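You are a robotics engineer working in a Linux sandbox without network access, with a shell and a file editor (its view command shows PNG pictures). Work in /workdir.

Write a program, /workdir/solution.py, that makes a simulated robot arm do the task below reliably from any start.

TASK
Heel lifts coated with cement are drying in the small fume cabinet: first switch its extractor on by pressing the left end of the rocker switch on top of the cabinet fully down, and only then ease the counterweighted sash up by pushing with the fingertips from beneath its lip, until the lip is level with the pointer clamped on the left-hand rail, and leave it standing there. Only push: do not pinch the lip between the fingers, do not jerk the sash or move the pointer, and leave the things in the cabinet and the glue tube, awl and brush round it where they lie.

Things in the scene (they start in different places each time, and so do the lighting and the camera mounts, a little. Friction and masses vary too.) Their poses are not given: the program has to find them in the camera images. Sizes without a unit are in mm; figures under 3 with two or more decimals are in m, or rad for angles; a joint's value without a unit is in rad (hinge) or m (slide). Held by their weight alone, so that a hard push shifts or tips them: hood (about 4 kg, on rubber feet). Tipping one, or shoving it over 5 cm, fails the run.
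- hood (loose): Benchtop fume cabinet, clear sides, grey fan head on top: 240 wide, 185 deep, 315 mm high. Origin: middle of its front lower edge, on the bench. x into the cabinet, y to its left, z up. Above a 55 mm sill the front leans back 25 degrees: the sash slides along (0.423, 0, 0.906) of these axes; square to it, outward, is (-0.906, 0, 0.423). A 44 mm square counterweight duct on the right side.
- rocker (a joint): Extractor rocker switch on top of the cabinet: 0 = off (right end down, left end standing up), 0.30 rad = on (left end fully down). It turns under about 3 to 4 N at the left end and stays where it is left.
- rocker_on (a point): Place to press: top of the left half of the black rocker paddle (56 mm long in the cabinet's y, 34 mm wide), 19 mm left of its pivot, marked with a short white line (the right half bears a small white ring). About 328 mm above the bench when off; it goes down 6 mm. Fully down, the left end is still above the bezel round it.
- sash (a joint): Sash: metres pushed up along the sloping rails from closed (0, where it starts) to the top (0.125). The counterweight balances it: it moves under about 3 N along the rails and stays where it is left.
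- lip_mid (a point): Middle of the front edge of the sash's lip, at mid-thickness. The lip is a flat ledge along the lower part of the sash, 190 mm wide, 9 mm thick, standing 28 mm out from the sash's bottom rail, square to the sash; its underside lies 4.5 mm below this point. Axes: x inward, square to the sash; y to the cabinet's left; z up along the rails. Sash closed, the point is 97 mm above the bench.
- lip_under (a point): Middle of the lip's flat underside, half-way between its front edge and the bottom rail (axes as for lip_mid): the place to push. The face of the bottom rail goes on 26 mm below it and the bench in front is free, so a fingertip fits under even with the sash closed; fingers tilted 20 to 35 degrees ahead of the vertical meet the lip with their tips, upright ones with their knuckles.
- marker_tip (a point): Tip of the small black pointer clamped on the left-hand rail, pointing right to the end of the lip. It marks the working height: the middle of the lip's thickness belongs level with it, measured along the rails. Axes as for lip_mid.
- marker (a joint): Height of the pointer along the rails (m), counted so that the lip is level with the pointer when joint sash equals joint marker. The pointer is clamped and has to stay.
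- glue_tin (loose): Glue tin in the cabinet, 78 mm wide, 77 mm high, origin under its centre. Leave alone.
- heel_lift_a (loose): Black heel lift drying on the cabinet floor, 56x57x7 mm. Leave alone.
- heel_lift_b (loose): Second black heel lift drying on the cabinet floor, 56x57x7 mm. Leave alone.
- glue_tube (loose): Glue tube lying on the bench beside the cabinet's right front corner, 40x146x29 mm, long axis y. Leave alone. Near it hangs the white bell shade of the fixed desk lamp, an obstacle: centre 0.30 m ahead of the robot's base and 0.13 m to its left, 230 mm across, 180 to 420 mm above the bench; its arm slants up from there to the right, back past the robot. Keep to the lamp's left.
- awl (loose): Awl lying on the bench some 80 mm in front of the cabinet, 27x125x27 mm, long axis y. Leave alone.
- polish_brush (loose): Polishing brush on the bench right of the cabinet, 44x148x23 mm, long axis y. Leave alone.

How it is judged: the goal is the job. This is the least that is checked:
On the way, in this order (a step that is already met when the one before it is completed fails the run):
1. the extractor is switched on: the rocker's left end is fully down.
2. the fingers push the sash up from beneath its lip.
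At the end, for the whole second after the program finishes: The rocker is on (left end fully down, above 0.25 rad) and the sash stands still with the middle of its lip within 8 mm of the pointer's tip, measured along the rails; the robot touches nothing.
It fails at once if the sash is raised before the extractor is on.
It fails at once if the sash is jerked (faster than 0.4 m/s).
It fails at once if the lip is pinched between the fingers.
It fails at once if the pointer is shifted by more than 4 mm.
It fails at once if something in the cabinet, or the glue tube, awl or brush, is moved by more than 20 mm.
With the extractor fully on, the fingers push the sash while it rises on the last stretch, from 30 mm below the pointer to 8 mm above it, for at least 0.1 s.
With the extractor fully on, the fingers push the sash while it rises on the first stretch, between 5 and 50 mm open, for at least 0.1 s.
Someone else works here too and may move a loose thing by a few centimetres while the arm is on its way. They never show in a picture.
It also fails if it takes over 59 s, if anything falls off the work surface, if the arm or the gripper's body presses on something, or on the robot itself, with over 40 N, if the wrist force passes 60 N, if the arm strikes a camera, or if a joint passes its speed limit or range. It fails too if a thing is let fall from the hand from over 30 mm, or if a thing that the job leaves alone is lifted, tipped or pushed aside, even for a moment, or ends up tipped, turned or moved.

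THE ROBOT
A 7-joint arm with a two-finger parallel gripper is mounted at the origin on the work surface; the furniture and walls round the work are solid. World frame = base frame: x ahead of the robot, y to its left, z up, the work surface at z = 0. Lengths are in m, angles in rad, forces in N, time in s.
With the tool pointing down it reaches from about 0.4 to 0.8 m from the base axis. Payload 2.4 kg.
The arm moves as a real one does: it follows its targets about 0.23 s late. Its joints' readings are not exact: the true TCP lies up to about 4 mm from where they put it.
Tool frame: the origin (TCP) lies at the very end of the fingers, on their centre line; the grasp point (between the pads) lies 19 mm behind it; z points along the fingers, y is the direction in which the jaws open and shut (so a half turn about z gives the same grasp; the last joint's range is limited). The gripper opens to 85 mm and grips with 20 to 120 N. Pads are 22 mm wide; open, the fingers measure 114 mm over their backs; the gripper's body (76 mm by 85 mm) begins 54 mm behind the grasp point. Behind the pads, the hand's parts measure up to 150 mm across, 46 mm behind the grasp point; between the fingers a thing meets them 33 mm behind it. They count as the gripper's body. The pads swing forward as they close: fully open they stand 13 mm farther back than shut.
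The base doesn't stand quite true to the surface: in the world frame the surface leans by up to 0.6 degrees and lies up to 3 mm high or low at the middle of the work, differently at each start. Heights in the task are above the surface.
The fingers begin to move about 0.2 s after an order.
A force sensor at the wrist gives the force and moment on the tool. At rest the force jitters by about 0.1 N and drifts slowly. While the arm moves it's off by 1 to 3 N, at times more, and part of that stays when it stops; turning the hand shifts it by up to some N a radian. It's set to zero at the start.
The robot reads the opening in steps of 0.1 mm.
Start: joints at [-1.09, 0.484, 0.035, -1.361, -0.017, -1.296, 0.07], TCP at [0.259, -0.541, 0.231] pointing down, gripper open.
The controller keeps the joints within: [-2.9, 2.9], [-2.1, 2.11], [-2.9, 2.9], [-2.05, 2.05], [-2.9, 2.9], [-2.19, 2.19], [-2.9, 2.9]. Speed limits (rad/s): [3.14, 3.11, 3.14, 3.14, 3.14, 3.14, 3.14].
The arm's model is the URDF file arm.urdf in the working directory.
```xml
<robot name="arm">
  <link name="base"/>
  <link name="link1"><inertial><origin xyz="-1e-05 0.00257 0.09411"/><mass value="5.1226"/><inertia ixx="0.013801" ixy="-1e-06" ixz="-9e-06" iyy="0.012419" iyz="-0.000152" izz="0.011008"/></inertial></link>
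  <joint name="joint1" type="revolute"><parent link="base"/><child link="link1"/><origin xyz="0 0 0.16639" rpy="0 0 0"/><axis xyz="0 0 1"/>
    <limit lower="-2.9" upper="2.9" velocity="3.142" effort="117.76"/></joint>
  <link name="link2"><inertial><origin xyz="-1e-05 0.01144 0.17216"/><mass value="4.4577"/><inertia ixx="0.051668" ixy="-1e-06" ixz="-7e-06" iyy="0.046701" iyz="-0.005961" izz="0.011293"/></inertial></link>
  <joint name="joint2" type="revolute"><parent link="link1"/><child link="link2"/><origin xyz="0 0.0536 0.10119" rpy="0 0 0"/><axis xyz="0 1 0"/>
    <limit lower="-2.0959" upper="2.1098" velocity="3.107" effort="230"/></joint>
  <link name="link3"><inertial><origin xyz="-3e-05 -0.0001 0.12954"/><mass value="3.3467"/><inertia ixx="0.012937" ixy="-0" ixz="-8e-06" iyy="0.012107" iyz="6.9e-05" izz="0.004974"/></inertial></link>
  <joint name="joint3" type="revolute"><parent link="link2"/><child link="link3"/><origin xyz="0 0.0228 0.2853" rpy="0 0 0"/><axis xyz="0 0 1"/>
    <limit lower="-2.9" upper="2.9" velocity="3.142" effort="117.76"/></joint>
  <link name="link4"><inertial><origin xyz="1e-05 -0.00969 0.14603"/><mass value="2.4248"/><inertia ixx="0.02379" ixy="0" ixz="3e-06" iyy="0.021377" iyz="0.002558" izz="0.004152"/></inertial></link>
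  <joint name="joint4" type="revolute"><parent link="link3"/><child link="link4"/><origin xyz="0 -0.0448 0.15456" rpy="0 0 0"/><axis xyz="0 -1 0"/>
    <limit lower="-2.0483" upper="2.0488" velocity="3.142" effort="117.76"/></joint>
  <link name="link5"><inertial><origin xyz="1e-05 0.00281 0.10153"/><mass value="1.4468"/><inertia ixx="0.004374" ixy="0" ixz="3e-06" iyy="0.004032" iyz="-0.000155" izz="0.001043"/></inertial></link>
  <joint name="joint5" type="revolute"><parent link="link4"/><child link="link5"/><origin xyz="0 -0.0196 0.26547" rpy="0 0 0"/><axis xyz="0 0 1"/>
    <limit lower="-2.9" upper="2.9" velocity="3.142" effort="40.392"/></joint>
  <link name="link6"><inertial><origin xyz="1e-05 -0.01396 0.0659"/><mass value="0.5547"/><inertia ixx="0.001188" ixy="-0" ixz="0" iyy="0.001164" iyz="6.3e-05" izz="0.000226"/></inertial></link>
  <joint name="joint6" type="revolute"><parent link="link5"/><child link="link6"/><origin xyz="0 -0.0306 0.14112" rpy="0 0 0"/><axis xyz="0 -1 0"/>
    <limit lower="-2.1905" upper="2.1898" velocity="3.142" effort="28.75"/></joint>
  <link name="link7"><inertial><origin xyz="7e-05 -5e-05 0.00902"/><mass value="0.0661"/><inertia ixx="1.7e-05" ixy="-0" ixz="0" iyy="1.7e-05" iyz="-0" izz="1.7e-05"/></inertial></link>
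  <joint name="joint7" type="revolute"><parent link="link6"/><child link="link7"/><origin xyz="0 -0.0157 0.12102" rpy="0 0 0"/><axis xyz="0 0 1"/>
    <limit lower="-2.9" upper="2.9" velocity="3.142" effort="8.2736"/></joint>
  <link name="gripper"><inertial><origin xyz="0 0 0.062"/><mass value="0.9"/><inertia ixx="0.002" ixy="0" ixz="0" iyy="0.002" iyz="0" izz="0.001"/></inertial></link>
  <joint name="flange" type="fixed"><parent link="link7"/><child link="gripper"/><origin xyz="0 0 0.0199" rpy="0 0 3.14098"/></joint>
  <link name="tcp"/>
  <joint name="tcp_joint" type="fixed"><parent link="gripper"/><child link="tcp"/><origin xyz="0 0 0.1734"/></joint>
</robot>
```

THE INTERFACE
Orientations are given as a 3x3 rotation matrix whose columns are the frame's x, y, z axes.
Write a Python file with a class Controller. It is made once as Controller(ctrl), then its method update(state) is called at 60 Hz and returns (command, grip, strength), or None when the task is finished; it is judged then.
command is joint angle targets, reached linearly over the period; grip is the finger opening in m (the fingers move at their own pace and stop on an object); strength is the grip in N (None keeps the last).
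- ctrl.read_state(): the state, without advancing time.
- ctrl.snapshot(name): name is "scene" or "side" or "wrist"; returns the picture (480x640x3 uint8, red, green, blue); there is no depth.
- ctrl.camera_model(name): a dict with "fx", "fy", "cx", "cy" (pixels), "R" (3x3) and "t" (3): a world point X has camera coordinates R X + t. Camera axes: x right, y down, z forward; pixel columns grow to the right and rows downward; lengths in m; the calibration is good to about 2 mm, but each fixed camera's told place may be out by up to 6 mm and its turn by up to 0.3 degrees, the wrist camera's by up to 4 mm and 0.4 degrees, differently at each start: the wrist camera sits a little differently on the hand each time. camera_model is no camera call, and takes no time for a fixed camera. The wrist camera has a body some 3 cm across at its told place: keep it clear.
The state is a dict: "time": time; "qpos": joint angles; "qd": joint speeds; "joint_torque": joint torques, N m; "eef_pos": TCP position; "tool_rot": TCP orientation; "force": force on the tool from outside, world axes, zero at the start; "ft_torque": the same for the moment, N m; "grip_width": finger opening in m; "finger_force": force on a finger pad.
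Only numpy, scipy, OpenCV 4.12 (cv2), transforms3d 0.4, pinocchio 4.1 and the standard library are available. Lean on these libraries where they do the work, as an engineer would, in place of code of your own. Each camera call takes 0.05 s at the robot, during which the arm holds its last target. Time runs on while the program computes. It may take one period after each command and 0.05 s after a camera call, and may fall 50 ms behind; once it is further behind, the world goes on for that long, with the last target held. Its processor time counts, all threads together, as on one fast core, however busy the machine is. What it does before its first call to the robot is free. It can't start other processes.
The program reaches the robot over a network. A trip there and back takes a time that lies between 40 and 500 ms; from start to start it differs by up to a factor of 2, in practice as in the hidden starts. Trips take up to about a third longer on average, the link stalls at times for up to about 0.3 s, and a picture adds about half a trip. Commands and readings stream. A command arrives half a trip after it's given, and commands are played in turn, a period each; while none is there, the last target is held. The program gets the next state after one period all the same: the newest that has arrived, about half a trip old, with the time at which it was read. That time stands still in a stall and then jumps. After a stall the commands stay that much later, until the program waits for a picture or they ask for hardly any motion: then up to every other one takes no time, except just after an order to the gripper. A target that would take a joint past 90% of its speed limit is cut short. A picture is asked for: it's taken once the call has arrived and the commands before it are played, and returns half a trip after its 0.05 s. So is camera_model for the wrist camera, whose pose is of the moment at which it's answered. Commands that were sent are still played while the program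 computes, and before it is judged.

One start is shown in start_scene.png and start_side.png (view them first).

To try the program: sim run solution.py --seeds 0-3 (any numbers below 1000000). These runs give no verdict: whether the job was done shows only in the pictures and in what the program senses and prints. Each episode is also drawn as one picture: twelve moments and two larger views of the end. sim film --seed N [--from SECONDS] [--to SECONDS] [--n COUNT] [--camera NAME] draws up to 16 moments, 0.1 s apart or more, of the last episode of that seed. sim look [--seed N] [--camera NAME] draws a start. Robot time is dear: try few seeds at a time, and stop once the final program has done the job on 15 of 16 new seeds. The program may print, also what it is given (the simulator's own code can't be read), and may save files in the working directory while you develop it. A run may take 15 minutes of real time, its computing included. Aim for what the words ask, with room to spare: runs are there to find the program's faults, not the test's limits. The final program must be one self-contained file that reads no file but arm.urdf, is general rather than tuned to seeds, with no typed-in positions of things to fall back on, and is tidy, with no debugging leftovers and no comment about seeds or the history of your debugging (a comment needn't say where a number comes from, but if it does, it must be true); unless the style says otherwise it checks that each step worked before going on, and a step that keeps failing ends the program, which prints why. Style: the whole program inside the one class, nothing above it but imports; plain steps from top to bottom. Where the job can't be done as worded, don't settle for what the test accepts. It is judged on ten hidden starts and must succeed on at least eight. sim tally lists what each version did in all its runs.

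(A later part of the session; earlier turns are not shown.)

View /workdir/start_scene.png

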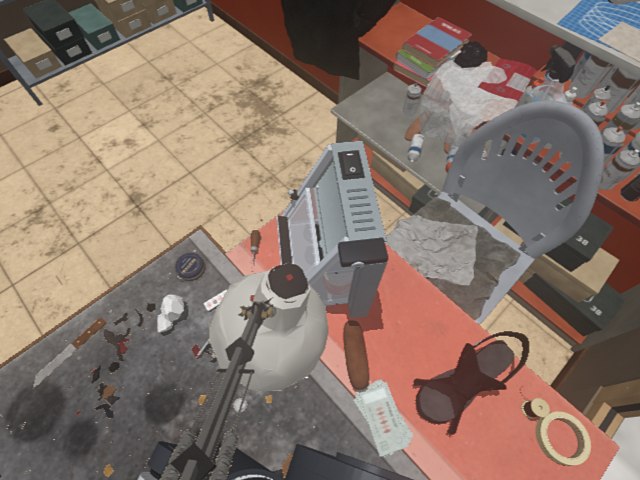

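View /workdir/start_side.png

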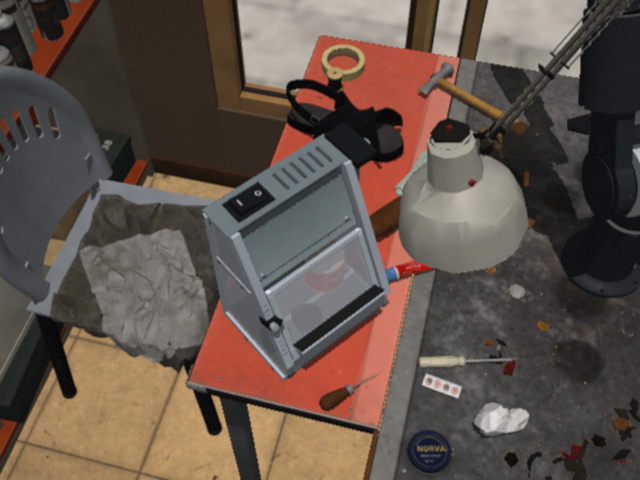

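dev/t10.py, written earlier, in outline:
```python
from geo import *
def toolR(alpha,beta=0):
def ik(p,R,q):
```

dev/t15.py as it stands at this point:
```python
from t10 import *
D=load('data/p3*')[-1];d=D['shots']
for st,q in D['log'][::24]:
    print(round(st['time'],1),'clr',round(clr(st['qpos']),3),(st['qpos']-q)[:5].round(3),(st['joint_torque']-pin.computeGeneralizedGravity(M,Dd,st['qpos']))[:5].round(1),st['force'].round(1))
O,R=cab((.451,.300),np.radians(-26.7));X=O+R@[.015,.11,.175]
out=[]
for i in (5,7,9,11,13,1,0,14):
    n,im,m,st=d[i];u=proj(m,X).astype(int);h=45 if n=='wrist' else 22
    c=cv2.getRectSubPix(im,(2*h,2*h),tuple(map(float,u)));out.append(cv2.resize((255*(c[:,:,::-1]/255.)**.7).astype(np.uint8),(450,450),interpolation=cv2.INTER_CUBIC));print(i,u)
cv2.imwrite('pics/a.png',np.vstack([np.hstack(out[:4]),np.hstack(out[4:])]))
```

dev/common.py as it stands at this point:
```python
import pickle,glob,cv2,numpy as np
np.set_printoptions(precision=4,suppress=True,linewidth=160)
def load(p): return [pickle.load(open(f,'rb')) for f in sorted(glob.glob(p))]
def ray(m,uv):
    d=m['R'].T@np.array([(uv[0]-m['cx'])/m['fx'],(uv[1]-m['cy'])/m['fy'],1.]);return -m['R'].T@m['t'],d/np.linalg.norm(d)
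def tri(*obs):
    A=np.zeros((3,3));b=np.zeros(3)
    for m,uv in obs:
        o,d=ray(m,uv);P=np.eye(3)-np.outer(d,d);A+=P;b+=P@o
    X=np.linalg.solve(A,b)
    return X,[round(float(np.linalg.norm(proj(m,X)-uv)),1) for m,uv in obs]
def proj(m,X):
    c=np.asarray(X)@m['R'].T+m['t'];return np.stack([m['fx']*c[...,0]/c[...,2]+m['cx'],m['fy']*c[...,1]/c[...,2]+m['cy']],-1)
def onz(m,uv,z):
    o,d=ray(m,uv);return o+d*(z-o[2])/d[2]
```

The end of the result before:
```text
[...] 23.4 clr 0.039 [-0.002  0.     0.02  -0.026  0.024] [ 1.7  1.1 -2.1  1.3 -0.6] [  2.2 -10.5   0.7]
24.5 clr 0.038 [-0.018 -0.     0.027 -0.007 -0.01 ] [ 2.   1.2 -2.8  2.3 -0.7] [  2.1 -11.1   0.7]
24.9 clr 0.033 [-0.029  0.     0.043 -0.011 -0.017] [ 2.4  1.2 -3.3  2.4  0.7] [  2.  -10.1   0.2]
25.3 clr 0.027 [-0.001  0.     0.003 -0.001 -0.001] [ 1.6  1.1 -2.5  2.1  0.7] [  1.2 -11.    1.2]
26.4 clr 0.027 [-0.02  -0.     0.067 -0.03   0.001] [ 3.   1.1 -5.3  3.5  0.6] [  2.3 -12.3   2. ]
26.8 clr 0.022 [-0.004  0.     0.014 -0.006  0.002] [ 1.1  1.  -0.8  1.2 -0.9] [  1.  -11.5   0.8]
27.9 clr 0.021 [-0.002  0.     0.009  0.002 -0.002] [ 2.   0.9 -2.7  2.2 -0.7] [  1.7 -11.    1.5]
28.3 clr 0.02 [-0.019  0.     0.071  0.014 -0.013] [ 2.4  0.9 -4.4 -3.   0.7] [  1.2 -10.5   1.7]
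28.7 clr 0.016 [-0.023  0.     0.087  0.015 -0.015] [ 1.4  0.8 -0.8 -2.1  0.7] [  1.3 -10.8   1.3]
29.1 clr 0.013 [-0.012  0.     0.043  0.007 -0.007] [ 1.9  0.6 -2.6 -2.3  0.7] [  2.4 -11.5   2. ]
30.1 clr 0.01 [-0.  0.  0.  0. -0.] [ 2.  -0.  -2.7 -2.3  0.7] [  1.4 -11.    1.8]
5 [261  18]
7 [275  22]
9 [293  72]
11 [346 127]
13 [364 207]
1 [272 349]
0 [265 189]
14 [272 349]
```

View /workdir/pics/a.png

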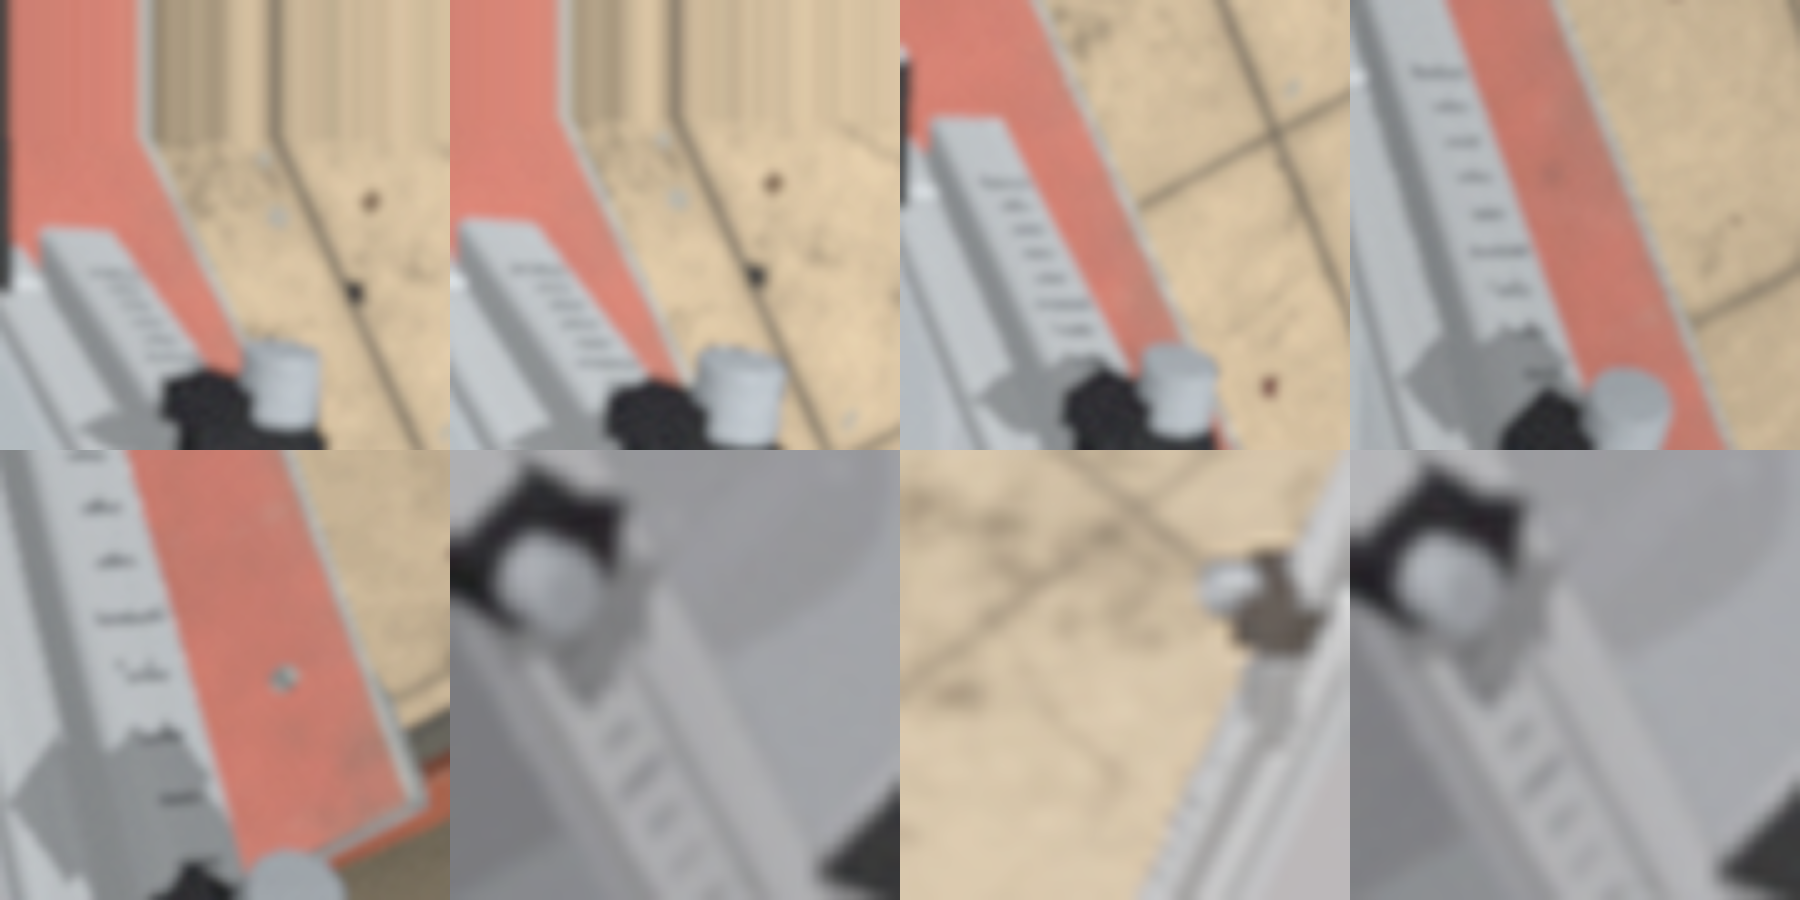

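```bash
cd /workdir; cat > dev/t15.py <<'E'
from t10 import *
D=load('data/p3*')[-1];d=D['shots']
out=[]
for i,u,h in ((5,(265,62),30),(7,(280,68),30),(9,(296,115),30),(11,(347,175),30),(13,(365,262),30),(1,(260,337),15),(0,(280,182),15)):
    n,im,m,st=d[i]
    c=cv2.getRectSubPix(im,(2*h+1,2*h+1),tuple(map(float,u)));out.append(cv2.resize((255*(c[:,:,::-1]/255.)**.5).astype(np.uint8),(488,488),interpolation=cv2.INTER_CUBIC));print(i,u)
out.append(out[0]*0)
cv2.imwrite('pics/a.png',np.vstack([np.hstack(out[:4]),np.hstack(out[4:])]))
out=[]
for dd in load('data/p0*'):
    im,m=dd['side'];g=im.max(2)
    n,l,s,c=cv2.connectedComponentsWithStats((g<70).astype(np.uint8))
    k=[i for i in range(1,n) if 30<s[i,4]<300 and 240<c[i,0]<285 and 310<c[i,1]<380]
    c=cv2.getRectSubPix(im,(41,41),tuple(c[k[0]]) if k else (260,340));out.append(cv2.resize((255*(c[:,:,::-1]/255.)**.6).astype(np.uint8),(488,488),interpolation=cv2.INTER_CUBIC))
cv2.imwrite('pics/b.png',np.vstack([np.hstack(out[:4]),np.hstack(out[4:])]))
E
python dev/t15.py
```

View /workdir/pics/a.png

View /workdir/pics/b.png

```text
5 (265, 62)
7 (280, 68)
9 (296, 115)
11 (347, 175)
13 (365, 262)
1 (260, 337)
0 (280, 182)
```

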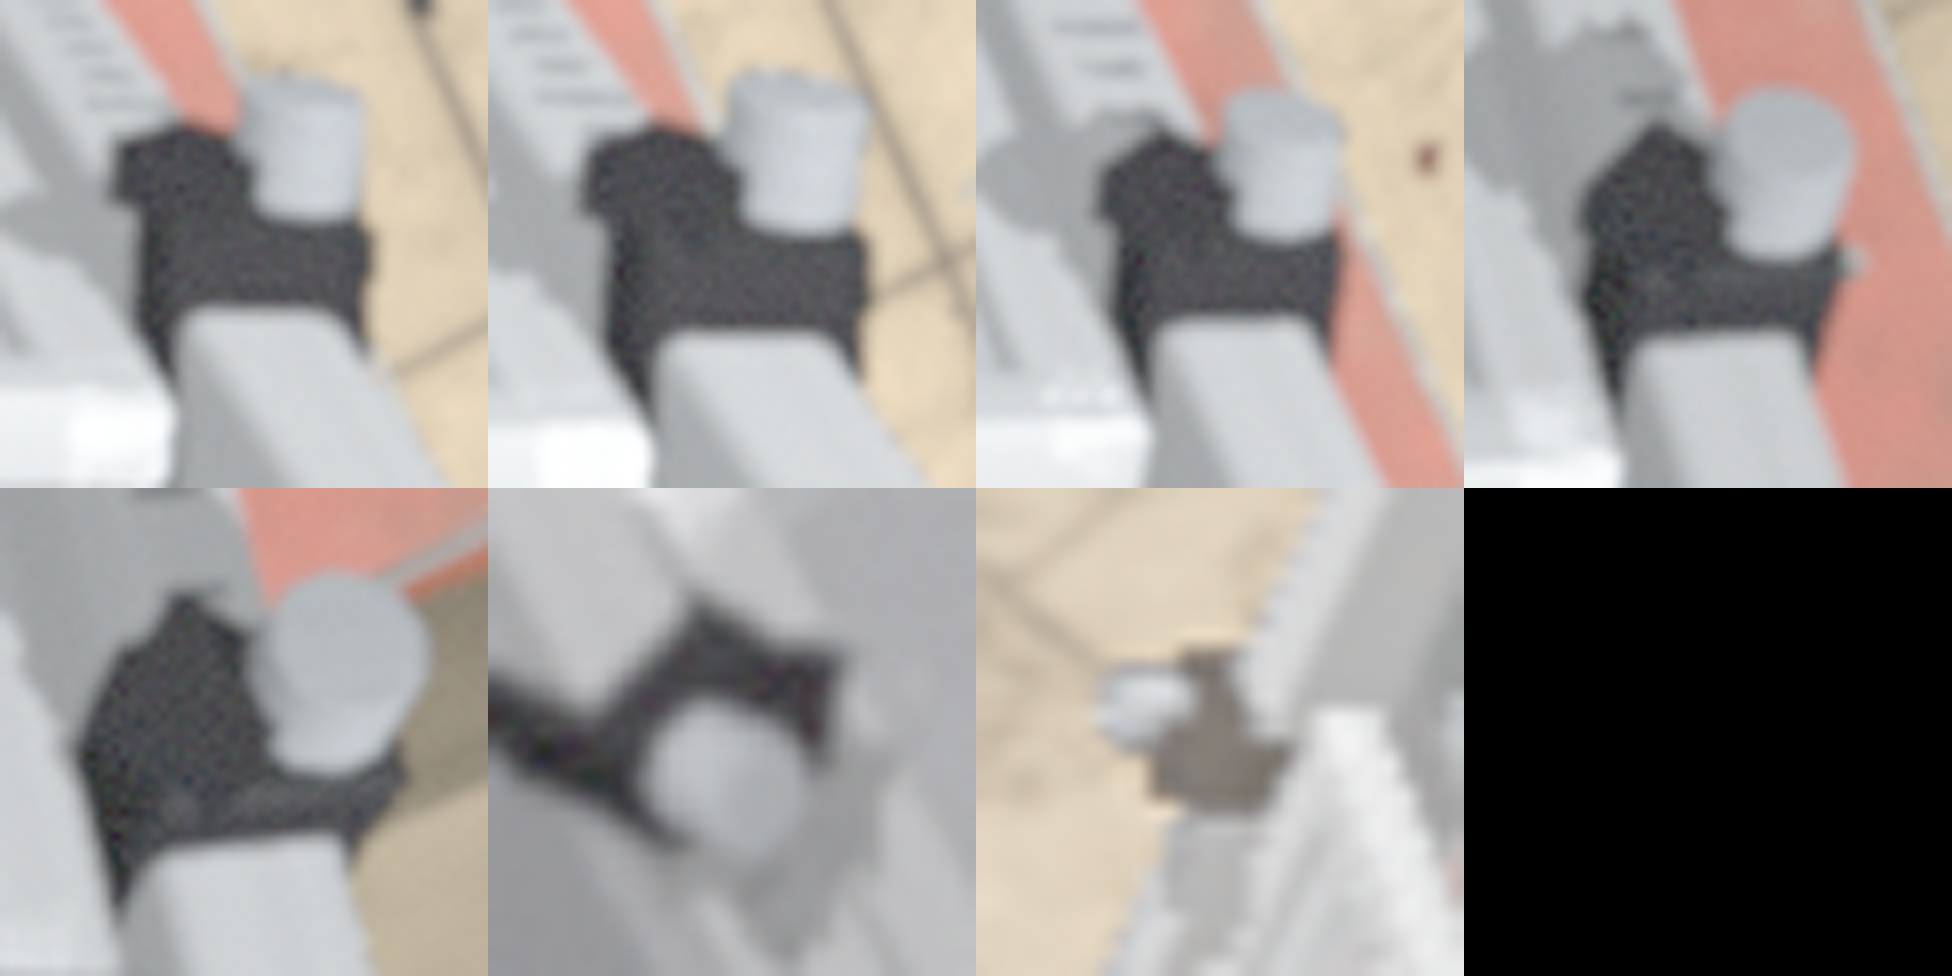

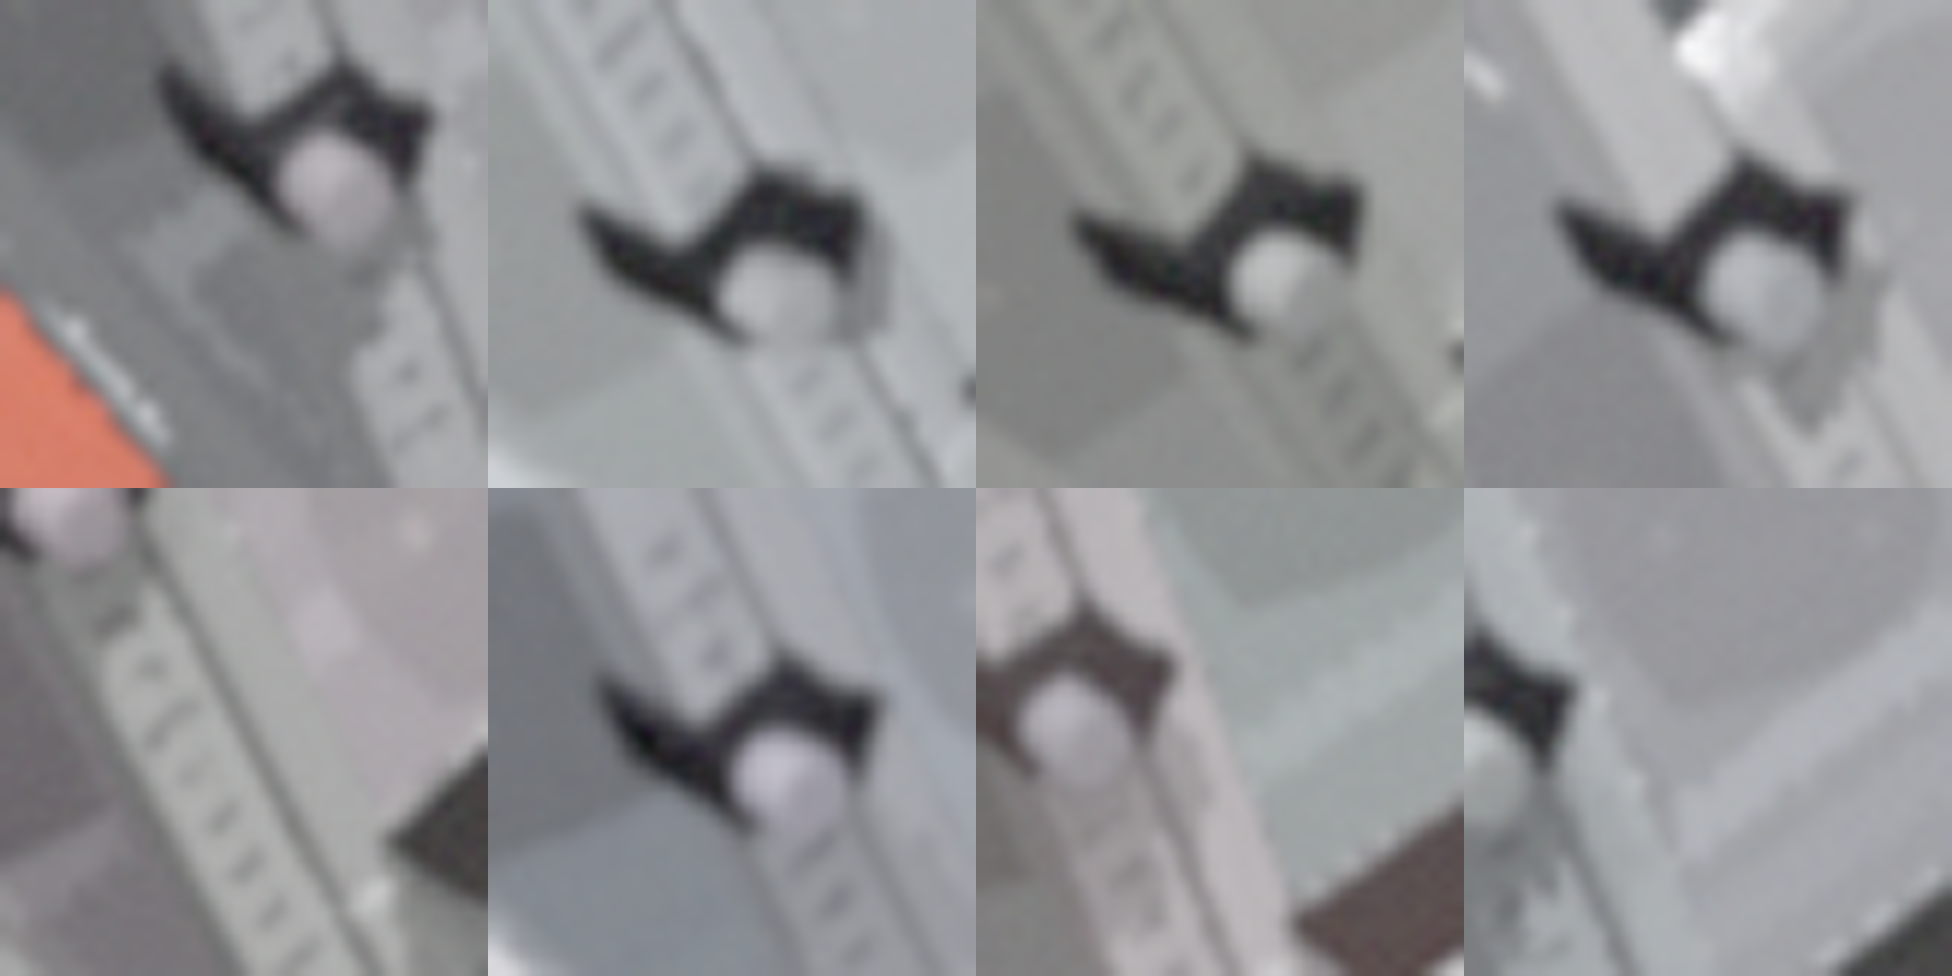

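```bash
cd /workdir; cat > dev/t16.py <<'E'
from common import *
from scipy.optimize import least_squares
from scipy.spatial.transform import Rotation as Ro
d=load('data/p3*')[-1]['shots']
off={5:(0,480),7:(640,480),9:(1280,480),11:(0,960),13:(640,960),15:(1280,960),17:(0,1440),19:(640,1440)}
obs={'lFR':{9:(1293,509),11:(52,1031),19:(666,1771)},'lFL':{9:(1530,517),11:(300,1034),13:(950,1083),15:(1563,1137),17:(369,1672),19:(1077,1739)},
'lBL':{5:(219,513),7:(866,515),9:(1528,549),11:(298,1063),13:(946,1111),15:(1560,1163),17:(365,1695)},'lBR':{9:(1307,543),11:(63,1064),13:(657,1121),19:(681,1787)},
'bFR':{5:(164,690),7:(810,733),9:(1490,779)},'bFL':{5:(302,679),7:(969,713),9:(1610,761)},'bBR':{5:(175,775),7:(823,830)},'line':{5:(276,727),7:(941,773)},'ring':{5:(205,733),7:(859,782),9:(1525,815)}}
obs={k:{i:np.array(u,float)-off[i] for i,u in v.items()} for k,v in obs.items()}
cen={5:(265,62),7:(280,68),9:(296,115),11:(347,175),13:(365,262)};pos={5:(0,0),7:(488,0),9:(976,0),11:(1464,0),13:(0,488)}
z=lambda i,x,y:(np.array([x,y])-pos[i]+.5)/8-.5-30+cen[i]
for k,v in {'knobtop':{5:(302,92),7:(797,95),9:(1283,115),11:(1783,137),13:(337,645)},'tip':{5:(113,150),7:(585,158),9:(1102,183),11:(1583,208),13:(78,748)},'tipb':{5:(113,197),7:(583,208),9:(1100,212)},'noselow':{5:(183,125),7:(658,122),9:(1162,128),11:(1660,120),13:(185,592)},'railL':{5:(335,310),7:(828,332),9:(1305,318),11:(1797,332),13:(343,835)},'railR':{5:(182,312),7:(660,335),9:(1157,320),11:(1633,340),13:(148,855)},'blockTL':{5:(372,228),7:(866,235),9:(1341,228),11:(1843,255),13:(408,772)}}.items():
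    obs[k]={i:z(i,*u) for i,u in v.items()}
def cam(i,c):
    m=dict(d[i][2]);Q=Ro.from_rotvec(c[3:]).as_matrix();m['R']=Q@m['R'];m['t']=Q@m['t']+c[:3];return m
X0=np.array([tri(*[(d[i][2],u) for i,u in v.items()])[0] for v in obs.values()])
def res(x):
    X=x[6:].reshape(-1,3);r=[x[:3]/.003,x[3:6]/.004]
    for P,v in zip(X,obs.values()):
        for i,u in v.items():r.append(proj(cam(i,x[:6]),P)-u)
    return np.concatenate(r)
r=least_squares(res,np.r_[np.zeros(6),X0.ravel()],x_scale=1e-3);print(r.x[:6],np.std(r.fun))
X=dict(zip(obs,r.x[6:].reshape(-1,3)))
y=X['lFL']-X['lFR']+X['lBL']-X['lBR'];print(y/2);y[2]=0;y/=np.linalg.norm(y);R=np.c_[np.cross(y,[0,0,1]),y,[0,0,1]]
m=(X['lFL']+X['lFR'])/2;o=np.r_[m[:2],0];print(m,np.degrees(np.arctan2(R[1,0],R[0,0])))
L=np.array([[.906,0,-.423],[0,1,0],[.423,0,.906]])
for k,P in X.items():print(k,(R.T@(P-o)*1000).round(1),(L@R.T@(P-m)*1000).round(1))
E
python dev/t16.py
```

```text
[-0.0034  0.0047  0.0013 -0.0116  0.0027 -0.0046] 1.0328056691236733
[ 0.0831  0.1704 -0.0007]
[0.4301 0.3078 0.1031] -25.995509820408945
lFR [  0.4 -93.8 103. ] [  0.4 -93.8   0.1]
lFL [ -0.4  93.8 103.2] [-0.4 93.8 -0.1]
lBL [25.5 95.2 91.9] [27.8 95.2  0.6]
lBR [ 24.6 -96.4  93.6] [ 26.3 -96.4   1.8]
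bFR [150.1  24.  319.4] [ 44.5  24.  259.5]
bFL [150.8  96.3 318.4] [ 45.5  96.3 258.8]
bBR [194.4  24.2 322.7] [ 83.2  24.2 281.2]
line [171.8  75.9 334.5] [ 57.7  75.9 282.4]
ring [172.8  41.  326.4] [ 62.1  41.  275.4]
knobtop [ 50.2 118.1 193.8] [  7.1 118.1 103.4]
tip [ 56.2  98.5 195. ] [ 12.1  98.5 107.1]
tipb [ 59.4 100.2 188.4] [ 17.8 100.2 102.4]
noselow [ 51.5 108.9 183.2] [ 12.8 108.9  94.4]
railL [ 69.8 121.1 192.9] [ 25.3 121.1 110.9]
railR [ 70.2 105.4 192. ] [ 26.  105.4 110.2]
blockTL [ 61.7 124.3 195.3] [ 16.9 124.3 109.6]
```

```bash
cd /workdir; cat > dev/t17.py <<'E'
from common import *
out=[]
for dd in load('data/p0*'):
    im,m=dd['wrist'];s=dd['state'];im=cv2.resize((255*(im[270:400,130:560,::-1]/255.)**.6).astype(np.uint8),None,fx=2.2,fy=2.2,interpolation=cv2.INTER_CUBIC)
    for sy in (-1,1):
        for z in (-.013,-.013-.0375):
          for y in (.0427,.0427+.007):
            u=(proj(m,s['eef_pos']+s['tool_rot']@[.011,sy*y,z])-[130,270]+.5)*2.2;cv2.circle(im,tuple(int(a) for a in u),2,(0,0,255),-1)
    out.append(im)
cv2.imwrite('pics/a.png',np.vstack([np.hstack(out[i:i+2]) for i in (0,2,4,6)]))
E
python dev/t17.py
```

View /workdir/pics/a.png

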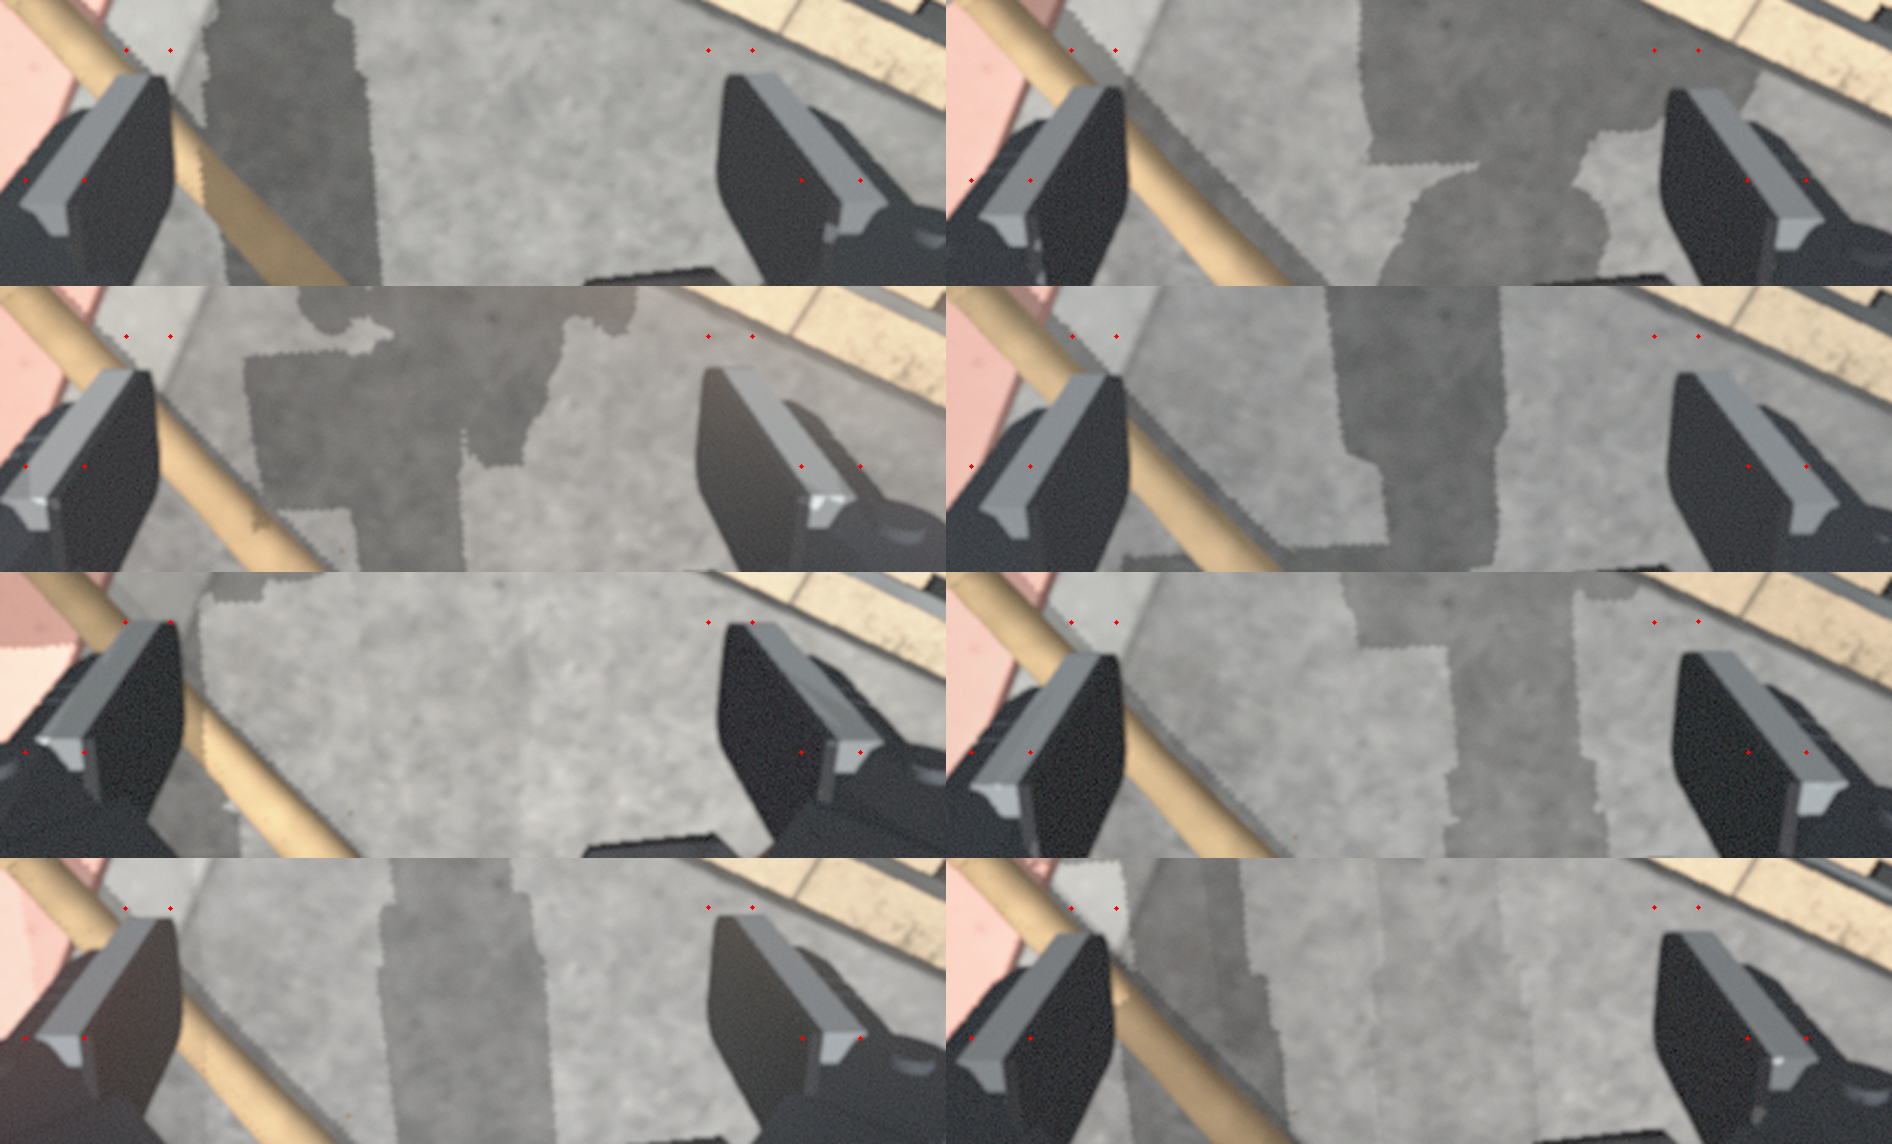

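```bash
cd /workdir; cat > solution.py <<'E'
import cv2
import numpy as np
import pinocchio as pin
from scipy.interpolate import PchipInterpolator
from scipy.ndimage import gaussian_filter1d, map_coordinates
from scipy.optimize import least_squares


class Controller:
    """Switches the fume cabinet's extractor on, then pushes its sash up to the pointer.

    The upper arm starts under the arch of the desk lamp and is too long to be drawn out of it.
    It stays there, with joint 2 held, while the forearm reaches over the shade to the lamp's left.

    A cabinet pose is (x, y, z, yaw, slide); slide is a part's travel along the rails.
    Lengths are in m, angles in rad, forces in N.
    """

    class Failure(Exception):
        """A step did not work."""

    RATE = 60

    # The cabinet, in its own axes.
    ACROSS = np.array([0.0, 1.0, 0.0])
    UP_RAILS = np.array([0.423, 0.0, 0.906])
    INTO_SASH = np.array([0.906, 0.0, -0.423])
    LIP_MID = np.array([-0.018, 0.0, 0.097])
    BEZEL_MID = np.array([0.156, 0.060, 0.318])
    ROCKER_ON = np.array([0.156, 0.079, 0.328])
    SASH_TRAVEL = 0.125

    # How the shut fingers are held.
    PAD_HALF_WIDTH = 0.011
    PRESS_LEAN = np.radians(20)
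    PUSH_TILT = np.radians(22)
    PUSH_OVERLAP = 0.020
    PUSH_GAP = 0.010

    # Joint waypoints: away from the window post, elbow down and turned over, forearm over the lamp.
    SHOULDER = 1.125
    ROUTE = np.array([[-1.09, 0.51, 0.07, -1.70, 0.0, -1.65, 0.07],
                      [-0.90, 0.66, 0.33, -1.45, 0.0, -1.95, 0.07],
                      [-0.45, SHOULDER, 0.00, -0.15, 0.3, -1.70, 0.60],
                      [-0.42, SHOULDER, -0.50, 0.70, -0.1, 0.00, 1.00],
                      [-0.45, SHOULDER, -1.10, 1.30, -1.2, 1.35, 1.30]])

    # The fixed lamp: the shade as radii along its axis, its upper arm as a rod.
    SHADE_AXIS = np.array([[0.336, 0.110, 0.413], [0.292, 0.135, 0.205]])
    SHADE_PROFILE = np.array([[0.0, 0.0], [0.003, 0.035], [0.020, 0.042], [0.085, 0.050],
                              [0.115, 0.085], [0.150, 0.105], [0.214, 0.116]])
    LAMP_ROD = np.array([[0.275, 0.105, 0.405], [0.100, -0.075, 0.675]])
    LAMP_ROD_RADIUS = 0.020

    # The robot's links as capsules: joint, both ends in its frame, radius.
    LINKS = ((2, (0, 0.023, 0.13), (0, 0.023, 0.30), 0.054),
             (3, (0, 0, 0.03), (0, 0, 0.11), 0.042),
             (4, (0, -0.010, 0), (0, 0.095, 0), 0.056),
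             (4, (0, -0.020, 0.05), (0, -0.020, 0.28), 0.041),
             (5, (0, 0, 0.03), (0, 0, 0.10), 0.033),
             (6, (0, 0, 0), (0, 0.065, 0), 0.044),
             (6, (0, -0.016, 0.04), (0, -0.016, 0.24), 0.044))

    def __init__(self, ctrl):
        self.ctrl = ctrl
        self.model = pin.buildModelFromUrdf("arm.urdf")
        self.data = self.model.createData()
        self.tcp = self.model.getFrameId("tcp")
        self.lip, self.bezel, self.pointer = self.outlines()
        self.state = ctrl.read_state()
        self.target = self.state["qpos"].copy()
        self.grip = self.state["grip_width"]
        self.pose = None
        self.steps = self.job()

    def update(self, state):
        self.state = state
        try:
            next(self.steps)
        except StopIteration:
            return None
        except self.Failure as reason:
            print(f"Stopped at {state['time']:.1f} s: {reason}")
            return None
        return self.target.copy(), self.grip, 20.0

    # ---- The job ----

    def job(self):
        self.find_cabinet()
        yield from self.reach_over_lamp()
        yield from self.switch_extractor_on()
        yield from self.raise_sash()

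    def find_cabinet(self):
        """Search the bench ahead of the robot with both fixed cameras."""
        for _ in range(3):
            views = [self.look("side"), self.look("scene")]
            parts = [self.lip, self.bezel]
            rough = self.search(views, parts, np.array([0.55, 0.15, 0, 0, 0]),
                                span=(0.25, 0.40, 0, 1.3, 0), step=(0.008, 0.008, 1, 0.07, 1))
            self.pose, seen = self.refine(views, parts, rough, free=[0, 1, 3])
            if seen > 0.5:
                return
        raise self.Failure("the fixed cameras do not show the cabinet")

    def reach_over_lamp(self):
        yield from self.follow([self.target, self.ROUTE[0]], speed=0.7)
        self.grip = 0.0
        yield from self.follow(self.ROUTE, speed=1.0)

    def switch_extractor_on(self):
        rot = self.hand_rotation(0.0, self.PRESS_LEAN)
        viewpoint = (self.ROCKER_ON + (0.015, -0.015, 0.065), rot)
        # The leaning fingertips touch with their right edge, which is aimed at the white line.
        spot = self.ROCKER_ON + 0.006 * self.ACROSS
        height = np.array([0.0, 0.0, 1.0])

        yield from self.inspect(viewpoint, self.bezel)
        angle_off = self.rocker_angle()
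        for _ in range(3):
            yield from self.move([(spot + 0.014 * height, rot)], speed=0.06)
            yield from self.settle()
            bottomed = yield from self.press_down(depth=0.030, force=10.0)
            yield from self.move([(spot + 0.014 * height, rot)], speed=0.05, limit=None)
            yield from self.inspect(viewpoint, self.bezel)
            turned = self.rocker_angle() - angle_off
            if bottomed and turned > 0.2:
                print(f"Extractor on: the rocker turned by {turned:.2f} rad and met its stop.")
                return
        raise self.Failure("the rocker does not go down, so the sash stays shut")

    def raise_sash(self):
        viewpoint = (np.array([0.0, 0.03, 0.28]), self.hand_rotation(np.radians(20), np.radians(12)))
        clear_of_top = (np.array([0.06, 0.05, 0.385]), self.hand_rotation(np.radians(8), np.radians(18)))
        yield from self.move([clear_of_top, viewpoint], speed=0.14)
        yield from self.inspect(viewpoint, self.lip)
        sash, marker = 0.0, self.along_rails(self.view, self.pointer, self.pose)

        for _ in range(2):
            hand = yield from self.reach_under_lip(sash)
            yield from self.push_lip(hand, sash, marker)
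            yield from self.move([viewpoint], speed=0.12)
            yield from self.settle()
            view = self.look("wrist")
            sash = self.along_rails(view, self.lip, self.pose)
            marker = self.along_rails(view, self.pointer, self.pose)
            if sash > marker - 0.004:
                break
        if abs(sash - marker) > 0.006:
            raise self.Failure(f"the lip stands {1000 * (sash - marker):+.1f} mm from the pointer")
        print(f"Sash open {1000 * sash:.0f} mm, lip {1000 * (sash - marker):+.1f} mm from the pointer.")

    def reach_under_lip(self, sash):
        """Bring the fingertips just under the lip. Returns the hand pose that touches the closed lip."""
        tip, rot = self.pushing_pose()
        yield from self.move([(self.beside_lip(tip, rot, sash, back=0.065), rot)], speed=0.12)
        yield from self.inspect((self.beside_lip(tip, rot, sash, back=0.065), rot), self.lip, sash)
        tip, rot = self.pushing_pose()
        yield from self.move([(self.beside_lip(tip, rot, sash, back=0.035), rot),
                              (self.beside_lip(tip, rot, sash, back=0.0), rot)], speed=0.04)
        return tip, rot

    def push_lip(self, hand, sash, marker):
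        """Push up in shortening strokes, reading the lip in the side camera after each, then back out."""
        tip, rot = hand
        travel = sash
        side_pose, _ = self.refine([self.look("side")], [self.lip, self.bezel],
                                   np.r_[self.pose[:4], sash], free=[0, 1, 2, 3])
        yield from self.move([(tip + travel * self.UP_RAILS, rot)], speed=0.02)
        for _ in range(5):
            left = marker - sash
            if left < 0.0015:
                break
            travel += left - 0.015 if left > 0.025 else left
            yield from self.move([(tip + travel * self.UP_RAILS, rot)], speed=0.04 if left > 0.025 else 0.02)
            yield from self.settle()
            sash = self.along_rails(self.look("side"), self.lip, side_pose)
            if travel - sash > 0.020:
                break
        yield from self.move([(self.beside_lip(tip, rot, travel, back=0.0), rot)], speed=0.03)
        yield from self.move([(self.beside_lip(tip, rot, travel, back=0.045), rot)], speed=0.07)

    def inspect(self, viewpoint, part, slide=0.0):
        """Measure the cabinet's pose from the wrist; go after the cabinet if it has been moved."""
        for _ in range(3):
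            yield from self.move([viewpoint], speed=0.10)
            yield from self.settle()
            self.view = self.look("wrist")
            before = np.r_[self.pose[:4], slide]
            rough = self.search([self.view], [part], before,
                                span=(0.06, 0.06, 0, 0.24, 0), step=(0.004, 0.004, 1, 0.04, 1))
            pose, seen = self.refine([self.view], [part], rough, free=[0, 1, 2, 3])
            if seen < 0.6:
                self.find_cabinet()
                continue
            self.pose = pose
            if np.linalg.norm(self.to_world(pose, part[0]) - self.to_world(before, part[0]), axis=1).max() < 0.02:
                return
        raise self.Failure("the wrist camera gets no steady view of the cabinet")

    # ---- Hand poses, in the cabinet's axes ----

    @staticmethod
    def hand_rotation(tilt, lean):
        """Fingers tilted into the cabinet and leaning to its left, the camera on the outer side."""
        down = np.diag([-1.0, 1.0, -1.0])
        return pin.exp3(np.array([0.0, -tilt, 0.0])) @ pin.exp3(np.array([lean, 0.0, 0.0])) @ down

    def pushing_pose(self):
        """The fingers' side against the lip's lower edge, wherever along it the lamp leaves most room."""
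        rot = self.hand_rotation(self.PUSH_TILT, 0.0)
        edge = self.LIP_MID - 0.0045 * self.UP_RAILS
        middle = edge + self.PUSH_OVERLAP * rot[:, 2] + self.PAD_HALF_WIDTH * rot[:, 0]
        tips = [middle + y * self.ACROSS for y in np.arange(-0.06, 0.041, 0.005)]
        room = [self.room(self.solve(self.place(self.beside_lip(tip, rot, 0.0, back=0.0), rot), self.target))
                for tip in tips]
        return tips[int(np.argmax(room))], rot

    def beside_lip(self, tip, rot, sash, back):
        """The pushing place at a given opening, set off from the lip and drawn back along the fingers."""
        return tip + sash * self.UP_RAILS + self.PUSH_GAP * rot[:, 0] - back * rot[:, 2]

    def place(self, position, rot):
        cabinet = pin.SE3(pin.exp3(np.array([0.0, 0.0, self.pose[3]])), self.pose[:3])
        return cabinet * pin.SE3(rot, position)

    # ---- Motion ----

    def move(self, hands, speed, limit=12.0):
        """Straight lines through hand poses given in the cabinet's axes, checked against the lamp."""
        path, length = [self.target], 0.0
        start = self.forward(self.target)
        for goal in (self.place(*hand) for hand in hands):
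            shift = goal.translation - start.translation
            turn = pin.log3(start.rotation.T @ goal.rotation)
            leg = max(np.linalg.norm(shift), 0.2 * np.linalg.norm(turn))
            for u in np.linspace(0, 1, int(leg / 0.01) + 2)[1:]:
                q = self.solve(pin.SE3(start.rotation @ pin.exp3(u * turn), start.translation + u * shift), path[-1])
                if self.room(q) < 0.0:
                    raise self.Failure("the cabinet stands where the lamp leaves the arm no way to it")
                path.append(q)
            start, length = goal, length + leg
        if length > 0.0005:
            yield from self.follow(path, duration=max(length / speed, 0.4), limit=limit)

    def follow(self, path, speed=None, duration=None, limit=None):
        """Ease along a joint path; give up, backing off a little, if the wrist force changes by limit."""
        path = np.array(path)
        knots = np.r_[0.0, np.cumsum(np.abs(np.diff(path, axis=0)).max(axis=1) + 1e-9)]
        u = np.linspace(0, 1, int((duration or knots[-1] / speed) * self.RATE) + 1)[1:]
        force = self.state["force"]
        for q in PchipInterpolator(knots, path)(knots[-1] * u * u * (3 - 2 * u)):
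            self.target = q
            yield
            if limit and np.linalg.norm(self.state["force"] - force) > limit:
                self.target = self.state["qpos"] - 0.3 * self.state["qd"]
                yield from self.settle()
                raise self.Failure("the hand met something in its way")

    def settle(self):
        for _ in range(2 * self.RATE):
            yield
            if np.abs(self.state["qpos"] - self.target).max() < 0.0012:
                return

    def press_down(self, depth, force):
        """Creep down, slower once touching, until the force is met. Returns whether it was."""
        goal = self.forward(self.target)
        floor = goal.translation[2] - depth
        readings = []
        for _ in range(6):
            yield
            readings.append(self.state["force"][2])
        rest = np.mean(readings)
        while goal.translation[2] > floor:
            load = np.mean(readings[-3:]) - rest
            if load > force:
                return True
            goal.translation[2] -= (0.003 if load > 2.0 else 0.007) / self.RATE
            self.target = self.solve(goal, self.target)
            yield
            readings.append(self.state["force"][2])
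        return False

    # ---- Kinematics ----

    def forward(self, q):
        pin.framesForwardKinematics(self.model, self.data, q)
        return self.data.oMf[self.tcp].copy()

    def solve(self, goal, seed):
        """Inverse kinematics with joint 2 held; None if the pose is out of reach."""
        q, moving = seed.copy(), [0, 2, 3, 4, 5, 6]
        for _ in range(40):
            error = pin.log6(self.forward(q).actInv(goal)).vector
            if np.abs(error).max() < 1e-6:
                return q if (np.abs(q) < self.model.upperPositionLimit - 0.025).all() else None
            jacobian = pin.computeFrameJacobian(self.model, self.data, q, self.tcp)
            change = np.linalg.lstsq(jacobian[:, moving], error, rcond=None)[0]
            q[moving] += change * min(1.0, 0.3 / np.abs(change).max())
        return None

    def room(self, q):
        """The least distance between the arm and the lamp."""
        if q is None:
            return -np.inf
        self.forward(q)
        frames = self.data.oMi
        points = np.vstack([np.linspace(a, b, 12) @ frames[j].rotation.T + frames[j].translation
                            for j, a, b, _ in self.LINKS])
        radii = np.repeat([link[3] for link in self.LINKS], 12)
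        top, rim = self.SHADE_AXIS
        axis = (rim - top) / np.linalg.norm(rim - top)
        section = np.c_[(points - top) @ axis, np.linalg.norm(np.cross(points - top, axis), axis=1)]
        gaps = [self.to_segment(section, a, b) for a, b in zip(self.SHADE_PROFILE, self.SHADE_PROFILE[1:])]
        gaps.append(self.to_segment(points, *self.LAMP_ROD) - self.LAMP_ROD_RADIUS)
        return (np.min(gaps, axis=0) - radii).min()

    @staticmethod
    def to_segment(points, a, b):
        along = np.clip((points - a) @ (b - a) / ((b - a) @ (b - a)), 0, 1)
        return np.linalg.norm(points - a - along[:, None] * (b - a), axis=1)

    # ---- Vision ----

    def outlines(self):
        """The edges of the black parts: points, their directions from black to light, whether they slide."""
        def outline(origin, axes, edges, slides):
            points = np.vstack([np.linspace(a, b, n) for a, b, _, n in edges]) / 1000
            normals = np.vstack([np.tile(normal / np.linalg.norm(normal), (n, 1)) for _, _, normal, n in edges])
            return origin + points @ axes, normals @ axes, slides

        def rectangle(near, far, half, z, count):
            return [((near, 4 - half, z), (near, half - 4, z), (-1, 0, 0), count),
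                    ((far, 4 - half, z), (far, half - 4, z), (1, 0, 0), count),
                    ((near + 7, half, z), (far - 7, half, z), (0, 1, 0), 4),
                    ((near + 7, -half, z), (far - 7, -half, z), (0, -1, 0), 4)]

        # In mm. The pointer: its nose's lower edge, where its clamp meets the rail, its screw's foot.
        sash_axes = np.array([self.INTO_SASH, self.ACROSS, self.UP_RAILS])
        pointer = [((12, 100, -1.1), (12, 106, -5.6), (0, -0.6, -0.8), 6),
                   ((25.5, 108, 8), (25.5, 118, 8), (0, 0, 1), 6),
                   ((17, 115, 6), (17, 119, 6), (0, 0, -1), 3)]
        return (outline(self.LIP_MID, sash_axes, rectangle(0, 28, 95, 4.5, 14), True),
                outline(self.BEZEL_MID, np.eye(3), rectangle(-22, 22, 36, 0, 7), False),
                outline(self.LIP_MID, sash_axes, pointer, True))

    def look(self, name):
        grey = self.ctrl.snapshot(name).astype(np.float32).mean(axis=2)
        return cv2.GaussianBlur(grey, (0, 0), 0.6), self.ctrl.camera_model(name)

    def to_world(self, pose, points, slides=False):
        """Cabinet points in the world, for one pose or for an array of them."""
        x, y, z, yaw, slide = (pose[..., i, None] for i in range(5))
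        px, py, pz = (points[:, i] + slides * slide * float(self.UP_RAILS[i]) for i in range(3))
        cos, sin = np.cos(yaw), np.sin(yaw)
        return np.stack([x + cos * px - sin * py, y + sin * px + cos * py, z + pz], axis=-1)

    @staticmethod
    def project(camera, points):
        seen = points @ camera["R"].T + camera["t"]
        return seen[..., :2] / seen[..., 2:] * (camera["fx"], camera["fy"]) + (camera["cx"], camera["cy"])

    def brightness(self, view, points):
        pixels = self.project(view[1], points)
        return map_coordinates(view[0], [pixels[..., 1], pixels[..., 0]], order=1, mode="nearest")

    def search(self, views, parts, centre, span, step, margin=0.006):
        """The pose on a grid round centre at which the parts are darkest against their surroundings."""
        axes = [c + np.arange(-s, s + 1e-9, d) for c, s, d in zip(centre, span, step)]
        poses = np.stack(np.meshgrid(*axes), axis=-1).reshape(-1, 5)
        for stride in (5, 1):
            score = np.zeros(len(poses))
            for points, normals, slides in parts:
                light, dark = (self.to_world(poses, (points + side * normals)[::stride], slides)
                               for side in (margin, -margin))
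                for view in views:
                    ratio = (self.brightness(view, light) + 10) / (self.brightness(view, dark) + 10)
                    score += np.clip(np.log(ratio), -0.7, 0.7).mean(axis=1)
            poses = poses[np.argsort(-score)[:1500]]
        return poses[0]

    def refine(self, views, parts, pose, free, reaches=(0.010, 0.005, 0.003)):
        """Fit the free terms of the pose to edges in the pictures. Also returns the share of edges matched."""
        pose = pose.copy()

        def misfit(values):
            trial = pose.copy()
            trial[free] = values
            return np.concatenate([((self.project(camera, self.to_world(trial, points, slides)) - pixels)
                                    * across).sum(axis=1) for camera, points, slides, pixels, across in found])

        for reach in reaches:
            found = [self.find_edges(view, part, pose, reach) for view in views for part in parts]
            if len(misfit(pose[free])) <= len(free):
                return pose, 0.0
            fit = least_squares(misfit, pose[free], loss="cauchy", f_scale=200 * reach, x_scale=0.001)
            pose[free] = fit.x
        return pose, (np.abs(fit.fun) < 1.5).sum() / (len(views) * sum(len(part[0]) for part in parts))

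    def find_edges(self, view, part, pose, reach):
        """Across each outline point, the sharpest step from black to light, with its direction in the picture."""
        points, normals, slides = part
        camera = view[1]

        def pixels_at(offset):
            return self.project(camera, self.to_world(pose, points + offset * normals, slides))

        offsets = np.linspace(-reach, reach, 61)
        rays = np.array([self.to_world(pose, points + offset * normals, slides) for offset in offsets])
        profile = np.sqrt(self.brightness(view, rays))
        slope = gaussian_filter1d(profile, 0.0005 / (offsets[1] - offsets[0]), axis=0, order=1, mode="nearest")
        best = slope.argmax(axis=0)
        index = np.arange(len(points))
        rise = profile[np.minimum(best + 20, 60), index] / profile[np.maximum(best - 20, 0), index].clip(1)
        good = (best > 0) & (best < 60) & (rise > 1.15)

        pixels = pixels_at(offsets[best][:, None])
        across = pixels_at(0.001) - pixels_at(0.0)
        across /= np.linalg.norm(across, axis=1, keepdims=True)
        return camera, points[good], slides, pixels[good], across[good]

    def along_rails(self, view, part, pose):
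        """How far up the rails the lip or the pointer stands."""
        half = self.SASH_TRAVEL / 2
        rough = self.search([view], [part], np.r_[pose[:4], half], span=(0, 0, 0, 0, half + 0.005),
                            step=(1, 1, 1, 1, 0.001), margin=0.003)
        fitted, seen = self.refine([view], [part], rough, free=[4], reaches=(0.004, 0.003))
        if seen < 0.2:
            raise self.Failure("the lip or the pointer cannot be made out")
        return fitted[4]

    def rocker_angle(self):
        """The paddle's slope, from the heights of its white line and ring in the last wrist view."""
        heights = []
        for side in (1, -1):
            y, z = np.meshgrid(np.linspace(0.008, 0.028, 41), np.linspace(-0.025, 0.025, 101))
        return 0.0
E
```

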